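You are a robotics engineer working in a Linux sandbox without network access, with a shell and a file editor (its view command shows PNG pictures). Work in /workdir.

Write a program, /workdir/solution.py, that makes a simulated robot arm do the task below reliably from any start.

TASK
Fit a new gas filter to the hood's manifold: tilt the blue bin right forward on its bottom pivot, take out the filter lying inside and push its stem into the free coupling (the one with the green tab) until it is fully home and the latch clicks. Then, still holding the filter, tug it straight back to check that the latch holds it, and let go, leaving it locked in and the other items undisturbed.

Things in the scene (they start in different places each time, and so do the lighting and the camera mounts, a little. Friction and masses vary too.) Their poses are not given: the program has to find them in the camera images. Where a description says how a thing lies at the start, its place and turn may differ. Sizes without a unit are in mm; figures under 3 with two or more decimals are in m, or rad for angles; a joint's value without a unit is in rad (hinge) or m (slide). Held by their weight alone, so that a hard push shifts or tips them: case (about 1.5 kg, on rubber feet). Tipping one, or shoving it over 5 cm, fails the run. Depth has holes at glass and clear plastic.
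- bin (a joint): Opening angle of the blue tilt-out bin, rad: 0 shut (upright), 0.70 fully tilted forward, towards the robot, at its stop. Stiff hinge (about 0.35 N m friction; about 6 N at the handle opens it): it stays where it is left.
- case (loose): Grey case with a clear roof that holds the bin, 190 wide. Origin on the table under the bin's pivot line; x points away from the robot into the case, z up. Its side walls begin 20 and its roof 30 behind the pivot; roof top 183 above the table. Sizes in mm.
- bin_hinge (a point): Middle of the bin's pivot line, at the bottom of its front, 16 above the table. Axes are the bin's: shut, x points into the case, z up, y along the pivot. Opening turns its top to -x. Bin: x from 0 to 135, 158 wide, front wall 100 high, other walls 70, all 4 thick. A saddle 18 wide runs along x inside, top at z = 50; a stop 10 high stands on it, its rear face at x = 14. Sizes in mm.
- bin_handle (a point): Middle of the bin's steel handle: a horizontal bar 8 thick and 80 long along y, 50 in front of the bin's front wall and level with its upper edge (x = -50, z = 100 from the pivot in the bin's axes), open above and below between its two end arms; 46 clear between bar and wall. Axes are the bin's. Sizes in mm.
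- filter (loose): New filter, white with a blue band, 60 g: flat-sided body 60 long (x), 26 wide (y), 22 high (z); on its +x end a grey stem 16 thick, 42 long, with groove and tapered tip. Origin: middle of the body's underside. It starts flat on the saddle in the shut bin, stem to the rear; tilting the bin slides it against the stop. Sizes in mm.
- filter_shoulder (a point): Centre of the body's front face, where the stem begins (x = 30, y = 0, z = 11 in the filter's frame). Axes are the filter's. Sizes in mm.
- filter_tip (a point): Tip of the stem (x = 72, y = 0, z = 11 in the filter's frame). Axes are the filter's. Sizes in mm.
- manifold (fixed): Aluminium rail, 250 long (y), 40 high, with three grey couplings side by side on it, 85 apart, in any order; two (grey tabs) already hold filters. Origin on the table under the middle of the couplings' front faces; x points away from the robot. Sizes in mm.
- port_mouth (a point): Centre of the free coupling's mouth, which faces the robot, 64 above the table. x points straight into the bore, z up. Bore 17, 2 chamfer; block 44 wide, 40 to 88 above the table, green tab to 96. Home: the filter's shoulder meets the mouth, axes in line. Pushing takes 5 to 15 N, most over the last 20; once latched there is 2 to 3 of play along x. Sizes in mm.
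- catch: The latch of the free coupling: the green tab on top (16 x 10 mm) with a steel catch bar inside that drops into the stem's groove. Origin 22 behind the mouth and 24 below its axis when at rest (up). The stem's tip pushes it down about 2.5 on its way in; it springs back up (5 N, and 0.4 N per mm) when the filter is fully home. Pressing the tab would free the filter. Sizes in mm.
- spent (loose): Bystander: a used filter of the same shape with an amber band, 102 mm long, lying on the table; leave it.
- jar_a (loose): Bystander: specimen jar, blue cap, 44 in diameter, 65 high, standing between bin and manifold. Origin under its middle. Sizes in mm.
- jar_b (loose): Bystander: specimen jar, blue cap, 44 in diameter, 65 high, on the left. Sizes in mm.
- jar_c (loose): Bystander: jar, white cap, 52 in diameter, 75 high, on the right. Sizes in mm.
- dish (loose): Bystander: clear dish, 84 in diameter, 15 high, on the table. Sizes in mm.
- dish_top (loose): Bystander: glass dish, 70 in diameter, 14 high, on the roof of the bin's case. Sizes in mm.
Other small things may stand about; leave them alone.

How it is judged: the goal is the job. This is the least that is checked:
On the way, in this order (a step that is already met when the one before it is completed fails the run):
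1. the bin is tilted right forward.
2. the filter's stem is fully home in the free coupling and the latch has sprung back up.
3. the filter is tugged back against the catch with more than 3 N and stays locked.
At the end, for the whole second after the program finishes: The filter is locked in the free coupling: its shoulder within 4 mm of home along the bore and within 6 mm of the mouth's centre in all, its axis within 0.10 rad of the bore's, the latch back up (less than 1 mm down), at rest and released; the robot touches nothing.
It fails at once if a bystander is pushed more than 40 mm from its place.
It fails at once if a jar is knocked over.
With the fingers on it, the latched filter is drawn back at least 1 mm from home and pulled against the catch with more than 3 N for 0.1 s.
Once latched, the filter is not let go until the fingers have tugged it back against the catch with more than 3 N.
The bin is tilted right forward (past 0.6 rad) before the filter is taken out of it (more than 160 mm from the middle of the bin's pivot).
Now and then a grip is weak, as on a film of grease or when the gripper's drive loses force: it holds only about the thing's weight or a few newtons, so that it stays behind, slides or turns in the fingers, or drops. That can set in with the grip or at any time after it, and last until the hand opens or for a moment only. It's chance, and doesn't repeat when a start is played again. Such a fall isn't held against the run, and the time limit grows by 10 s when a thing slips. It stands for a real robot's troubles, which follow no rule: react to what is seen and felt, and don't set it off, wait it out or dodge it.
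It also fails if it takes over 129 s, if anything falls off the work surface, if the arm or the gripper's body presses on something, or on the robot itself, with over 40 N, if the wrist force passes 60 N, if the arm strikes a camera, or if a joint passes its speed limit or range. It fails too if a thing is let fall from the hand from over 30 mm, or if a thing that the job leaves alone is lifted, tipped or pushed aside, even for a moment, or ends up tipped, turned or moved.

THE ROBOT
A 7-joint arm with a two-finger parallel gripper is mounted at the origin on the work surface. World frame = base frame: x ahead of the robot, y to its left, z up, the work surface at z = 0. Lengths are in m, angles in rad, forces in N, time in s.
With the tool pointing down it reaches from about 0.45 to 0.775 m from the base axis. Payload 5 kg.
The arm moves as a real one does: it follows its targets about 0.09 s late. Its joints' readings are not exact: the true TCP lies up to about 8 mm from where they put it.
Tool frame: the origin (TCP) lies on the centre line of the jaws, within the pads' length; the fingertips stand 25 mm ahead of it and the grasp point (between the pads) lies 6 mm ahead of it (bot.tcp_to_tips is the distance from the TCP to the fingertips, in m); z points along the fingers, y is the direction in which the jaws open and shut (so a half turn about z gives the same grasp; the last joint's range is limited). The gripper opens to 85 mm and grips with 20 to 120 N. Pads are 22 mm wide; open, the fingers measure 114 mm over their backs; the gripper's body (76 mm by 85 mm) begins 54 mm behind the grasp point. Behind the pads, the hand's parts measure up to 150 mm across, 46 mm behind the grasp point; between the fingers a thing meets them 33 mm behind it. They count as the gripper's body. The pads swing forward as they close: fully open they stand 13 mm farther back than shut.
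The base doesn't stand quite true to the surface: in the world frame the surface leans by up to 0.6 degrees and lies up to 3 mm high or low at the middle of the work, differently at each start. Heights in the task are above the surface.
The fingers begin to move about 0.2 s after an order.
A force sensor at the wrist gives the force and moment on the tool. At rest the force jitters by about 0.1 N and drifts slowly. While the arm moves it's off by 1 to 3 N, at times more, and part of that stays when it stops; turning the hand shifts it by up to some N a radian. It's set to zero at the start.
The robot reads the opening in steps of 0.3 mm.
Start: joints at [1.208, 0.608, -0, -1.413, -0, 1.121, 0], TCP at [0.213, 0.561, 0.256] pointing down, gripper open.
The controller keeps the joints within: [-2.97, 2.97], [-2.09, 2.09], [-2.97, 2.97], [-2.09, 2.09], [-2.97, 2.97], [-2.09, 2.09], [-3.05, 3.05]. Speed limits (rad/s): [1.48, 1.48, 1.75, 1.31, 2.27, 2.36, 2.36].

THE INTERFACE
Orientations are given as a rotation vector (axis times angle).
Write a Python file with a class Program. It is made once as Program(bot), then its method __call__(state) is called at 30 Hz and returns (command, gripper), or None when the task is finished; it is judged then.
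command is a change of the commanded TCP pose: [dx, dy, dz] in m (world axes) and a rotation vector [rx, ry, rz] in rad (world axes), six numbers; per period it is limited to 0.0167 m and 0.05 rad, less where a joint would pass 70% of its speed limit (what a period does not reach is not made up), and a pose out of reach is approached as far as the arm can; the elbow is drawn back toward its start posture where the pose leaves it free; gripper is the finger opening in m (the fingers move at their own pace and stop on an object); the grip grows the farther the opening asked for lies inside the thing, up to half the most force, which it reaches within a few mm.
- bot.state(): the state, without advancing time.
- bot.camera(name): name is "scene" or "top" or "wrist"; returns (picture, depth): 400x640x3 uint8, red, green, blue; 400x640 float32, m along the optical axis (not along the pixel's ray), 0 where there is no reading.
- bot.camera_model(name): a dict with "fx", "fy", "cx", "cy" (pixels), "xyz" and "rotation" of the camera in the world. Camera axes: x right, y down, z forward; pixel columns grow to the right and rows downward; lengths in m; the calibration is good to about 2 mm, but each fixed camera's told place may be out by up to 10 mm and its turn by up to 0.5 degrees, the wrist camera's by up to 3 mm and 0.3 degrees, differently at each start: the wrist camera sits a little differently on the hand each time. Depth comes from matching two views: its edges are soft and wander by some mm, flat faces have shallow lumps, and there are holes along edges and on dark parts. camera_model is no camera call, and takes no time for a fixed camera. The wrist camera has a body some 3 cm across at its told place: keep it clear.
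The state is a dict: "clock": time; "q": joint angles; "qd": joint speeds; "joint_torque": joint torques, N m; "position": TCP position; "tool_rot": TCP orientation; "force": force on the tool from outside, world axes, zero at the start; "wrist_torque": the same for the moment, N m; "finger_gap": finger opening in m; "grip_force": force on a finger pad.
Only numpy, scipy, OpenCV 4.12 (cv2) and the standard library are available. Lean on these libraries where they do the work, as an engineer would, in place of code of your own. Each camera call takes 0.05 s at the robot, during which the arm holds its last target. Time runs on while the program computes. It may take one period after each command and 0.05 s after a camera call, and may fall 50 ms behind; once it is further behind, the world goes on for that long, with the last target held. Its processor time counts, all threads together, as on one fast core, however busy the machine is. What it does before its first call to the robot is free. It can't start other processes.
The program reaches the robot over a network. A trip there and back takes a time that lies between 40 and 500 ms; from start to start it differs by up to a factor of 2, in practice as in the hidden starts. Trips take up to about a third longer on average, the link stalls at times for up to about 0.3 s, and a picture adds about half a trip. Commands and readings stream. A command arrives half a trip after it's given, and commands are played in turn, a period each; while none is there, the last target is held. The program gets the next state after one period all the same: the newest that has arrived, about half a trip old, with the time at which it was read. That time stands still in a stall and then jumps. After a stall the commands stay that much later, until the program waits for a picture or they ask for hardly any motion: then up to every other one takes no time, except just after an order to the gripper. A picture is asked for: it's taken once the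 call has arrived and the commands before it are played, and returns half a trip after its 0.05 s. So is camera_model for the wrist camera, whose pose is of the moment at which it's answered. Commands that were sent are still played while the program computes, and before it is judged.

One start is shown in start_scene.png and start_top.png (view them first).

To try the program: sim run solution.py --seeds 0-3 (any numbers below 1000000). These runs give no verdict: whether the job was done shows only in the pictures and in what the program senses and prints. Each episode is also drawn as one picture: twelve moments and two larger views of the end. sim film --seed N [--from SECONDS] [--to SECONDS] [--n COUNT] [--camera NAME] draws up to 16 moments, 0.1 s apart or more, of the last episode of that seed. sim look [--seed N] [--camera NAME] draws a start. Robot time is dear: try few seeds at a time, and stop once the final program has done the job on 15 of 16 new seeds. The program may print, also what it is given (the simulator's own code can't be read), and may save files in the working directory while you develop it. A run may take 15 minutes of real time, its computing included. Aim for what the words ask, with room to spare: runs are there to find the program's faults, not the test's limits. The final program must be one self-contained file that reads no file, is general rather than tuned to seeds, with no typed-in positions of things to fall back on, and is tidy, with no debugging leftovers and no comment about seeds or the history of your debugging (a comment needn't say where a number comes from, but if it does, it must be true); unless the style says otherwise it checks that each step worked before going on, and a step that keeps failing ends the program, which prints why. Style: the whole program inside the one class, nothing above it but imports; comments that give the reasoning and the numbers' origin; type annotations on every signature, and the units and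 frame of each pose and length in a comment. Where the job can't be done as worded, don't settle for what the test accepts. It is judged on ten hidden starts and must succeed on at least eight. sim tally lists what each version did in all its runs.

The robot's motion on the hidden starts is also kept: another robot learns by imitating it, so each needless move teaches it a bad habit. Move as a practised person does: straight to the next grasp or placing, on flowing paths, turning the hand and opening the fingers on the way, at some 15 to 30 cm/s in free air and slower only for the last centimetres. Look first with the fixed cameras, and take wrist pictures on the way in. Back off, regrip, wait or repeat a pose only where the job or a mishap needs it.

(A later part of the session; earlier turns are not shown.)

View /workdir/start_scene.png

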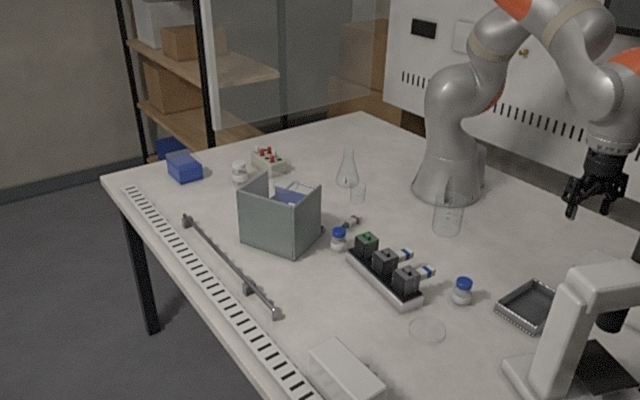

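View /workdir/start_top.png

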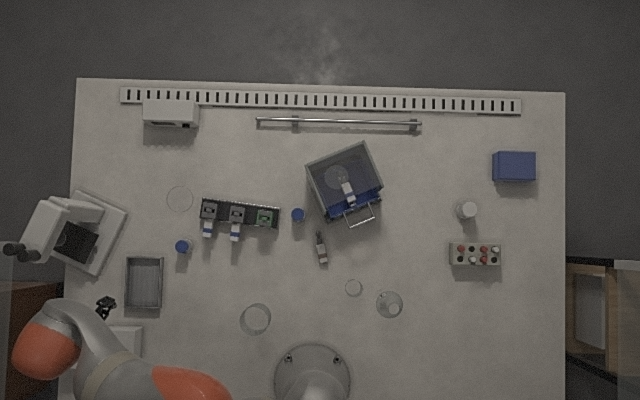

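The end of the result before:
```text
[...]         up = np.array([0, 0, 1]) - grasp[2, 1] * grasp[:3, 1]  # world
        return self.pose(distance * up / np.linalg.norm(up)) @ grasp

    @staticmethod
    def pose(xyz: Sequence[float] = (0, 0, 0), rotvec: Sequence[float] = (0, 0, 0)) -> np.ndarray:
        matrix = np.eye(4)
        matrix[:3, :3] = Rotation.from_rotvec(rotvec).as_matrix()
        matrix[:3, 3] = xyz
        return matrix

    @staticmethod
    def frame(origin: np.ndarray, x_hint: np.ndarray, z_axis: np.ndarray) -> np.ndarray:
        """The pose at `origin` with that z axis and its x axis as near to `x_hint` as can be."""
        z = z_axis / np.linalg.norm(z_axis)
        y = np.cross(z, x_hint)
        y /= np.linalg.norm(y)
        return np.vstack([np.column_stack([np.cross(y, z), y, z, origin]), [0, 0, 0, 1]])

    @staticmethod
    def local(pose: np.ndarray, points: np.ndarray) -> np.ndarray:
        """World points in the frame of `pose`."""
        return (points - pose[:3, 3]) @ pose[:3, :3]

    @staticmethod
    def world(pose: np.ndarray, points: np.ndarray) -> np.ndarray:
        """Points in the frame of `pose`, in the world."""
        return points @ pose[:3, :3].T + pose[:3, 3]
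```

```bash
cd /tmp/bash_jobs.$UID && for d in $(ls -t | head -24); do if grep -q -i "seed" $d/stdout 2>/dev/null && grep -q -i "wrist force" $d/stdout; then echo "== $d"; cut -c1-420 $d/stdout | head -70; fi; done; ls -lt /workdir/data | head -30; cat /workdir/u.py
```

```text
total 548172
-rw-r--r-- 1 agent agent 10576878 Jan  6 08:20 r31.pkl
-rw-r--r-- 1 agent agent 10573280 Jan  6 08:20 r30.pkl
-rw-r--r-- 1 agent agent 10643118 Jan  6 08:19 r29.pkl
-rw-r--r-- 1 agent agent 14948602 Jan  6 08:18 r28.pkl
-rw-r--r-- 1 agent agent 16837161 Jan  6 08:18 r27.pkl
-rw-r--r-- 1 agent agent 14678246 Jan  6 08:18 r26.pkl
-rw-r--r-- 1 agent agent 10616984 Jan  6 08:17 r25.pkl
-rw-r--r-- 1 agent agent 14829260 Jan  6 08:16 r24.pkl
-rw-r--r-- 1 agent agent 10683098 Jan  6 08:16 r23.pkl
-rw-r--r-- 1 agent agent 19157386 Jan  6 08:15 r22.pkl
-rw-r--r-- 1 agent agent 51560499 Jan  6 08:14 r21.pkl
-rw-r--r-- 1 agent agent 10669702 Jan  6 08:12 r20.pkl
-rw-r--r-- 1 agent agent 17140959 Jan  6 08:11 r19.pkl
-rw-r--r-- 1 agent agent  5377648 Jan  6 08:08 g15.pkl
-rw-r--r-- 1 agent agent  5377648 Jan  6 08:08 g14.pkl
-rw-r--r-- 1 agent agent  5377648 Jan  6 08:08 g13.pkl
-rw-r--r-- 1 agent agent  5377648 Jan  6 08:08 g12.pkl
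-rw-r--r-- 1 agent agent   339716 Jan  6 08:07 top_72.png
-rw-r--r-- 1 agent agent   338757 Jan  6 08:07 top_71.png
-rw-r--r-- 1 agent agent   338336 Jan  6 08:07 top_70.png
-rw-r--r-- 1 agent agent   336440 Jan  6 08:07 top_69.png
-rw-r--r-- 1 agent agent   338165 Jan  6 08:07 top_68.png
-rw-r--r-- 1 agent agent   343161 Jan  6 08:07 top_67.png
-rw-r--r-- 1 agent agent   342513 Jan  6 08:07 top_66.png
-rw-r--r-- 1 agent agent   340487 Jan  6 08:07 top_65.png
-rw-r--r-- 1 agent agent   345251 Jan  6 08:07 top_64.png
-rw-r--r-- 1 agent agent   341059 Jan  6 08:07 top_63.png
-rw-r--r-- 1 agent agent   341077 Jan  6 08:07 top_62.png
-rw-r--r-- 1 agent agent   339345 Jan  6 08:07 top_61.png
import numpy as np, cv2, pickle
from scipy.spatial.transform import Rotation as Rot
np.set_printoptions(precision=4,suppress=True,linewidth=160)
def cloud(z,m):
    v,u=np.indices(z.shape); P=np.dstack([(u-m['cx'])/m['fx']*z,(v-m['cy'])/m['fy']*z,z])
    return P@Rot.from_rotvec(m['rotation']).as_matrix().T+m['xyz']
def col(h,lo,hi,bad):
    c=cv2.applyColorMap(np.clip((h-lo)/(hi-lo)*255,0,255).astype('u1'),cv2.COLORMAP_TURBO); c[bad]=0; return c
def pose(p=(0,0,0),r=(0,0,0)):
    T=np.eye(4); T[:3,:3]=Rot.from_rotvec(r).as_matrix(); T[:3,3]=p; return T
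def ap(T,P): return P@T[:3,:3].T+T[:3,3]
inv=np.linalg.inv
def table(P,z):
    Q=P[(z>0)&(abs(P[...,2])<.015)][::7]
    for t in(.006,.003,.002,.002):
        A=np.c_[Q[:,:2],np.ones(len(Q))]; c=np.linalg.lstsq(A,Q[:,2],rcond=None)[0]; r=A@c-Q[:,2]; Q=Q[abs(r)<t]
    return c,r.std()
def ortho(img,m,T,xr,yr,res):
    xs=np.arange(xr[1],xr[0],-res); ys=np.arange(yr[1],yr[0],-res)
    X,Y=np.meshgrid(xs,ys,indexing='ij'); C=ap(inv(pose(m['xyz'],m['rotation']))@T,np.dstack([X,Y,0*X]))
    return cv2.remap(img,(C[...,0]/C[...,2]*m['fx']+m['cx']).astype('f4'),(C[...,1]/C[...,2]*m['fy']+m['cy']).astype('f4'),cv2.INTER_CUBIC if img.ndim==3 else cv2.INTER_NEAREST)
def grid(o,res,step=.01):
    o=o.copy(); k=int(round(step/res)); o[::k,::4]=(0,255,255); o[::4,::k]=(0,255,255); return o
def load(k):
    f=open(f'data/r{k}.pkl','rb'); L=[];P=[]
    while True:
        try: l,p=pickle.load(f)
        except EOFError: return L,P
        if isinstance(l,list): return l,p
        L.append(l); P+=p
def prog(pic):
    import solution
    class B:
        tcp_to_tips=.025
        def state(s): return pic['state']
    p=solution.Program(B()); p.note=lambda *a:print(*a)
    for k,v in pic.items():
        if k!='im': setattr(p,k,v.copy() if hasattr(v,'copy') else v)
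    p.digest(pic['im'],pic['depth'],pic['lens'],pic['camera']); return p
def show(k,idx=None,f='m.png'):
    L,P=load(k); o=[]
    for i in (idx or range(1,len(P))):
        p=prog(P[i]); o.append(np.hstack([P[i]['im'][...,::-1],col(np.nan_to_num(p.heights),-.01,.17,p.depth==0)]))
    cv2.imwrite(f,np.vstack(o))
def trace(k,t0,t1,fr='port',every=3):
    L,P=load(k)
    for st,T,op,port,tip,hinge in L[::every]:
        if t0<=st['clock']<=t1:
            M=pose(st['position'],st['tool_rot']); F=port if fr=='port' else hinge; tp=tip[:3,3] if fr=='port' else np.zeros(3)
            print(f"{st['clock']:.2f} cmd",(ap(inv(F)@T,tp)*1e3).round(1),'is',(ap(inv(F)@M,tp)*1e3).round(2),'F',(st['force']@F[:3,:3]).round(1),'M',(st['wrist_torque']@F[:3,:3]).round(2),f"op {op*1e3:.1f} gap {st['finger_gap']*1e3:.1f} g {st['grip_force']:.0f}")
```

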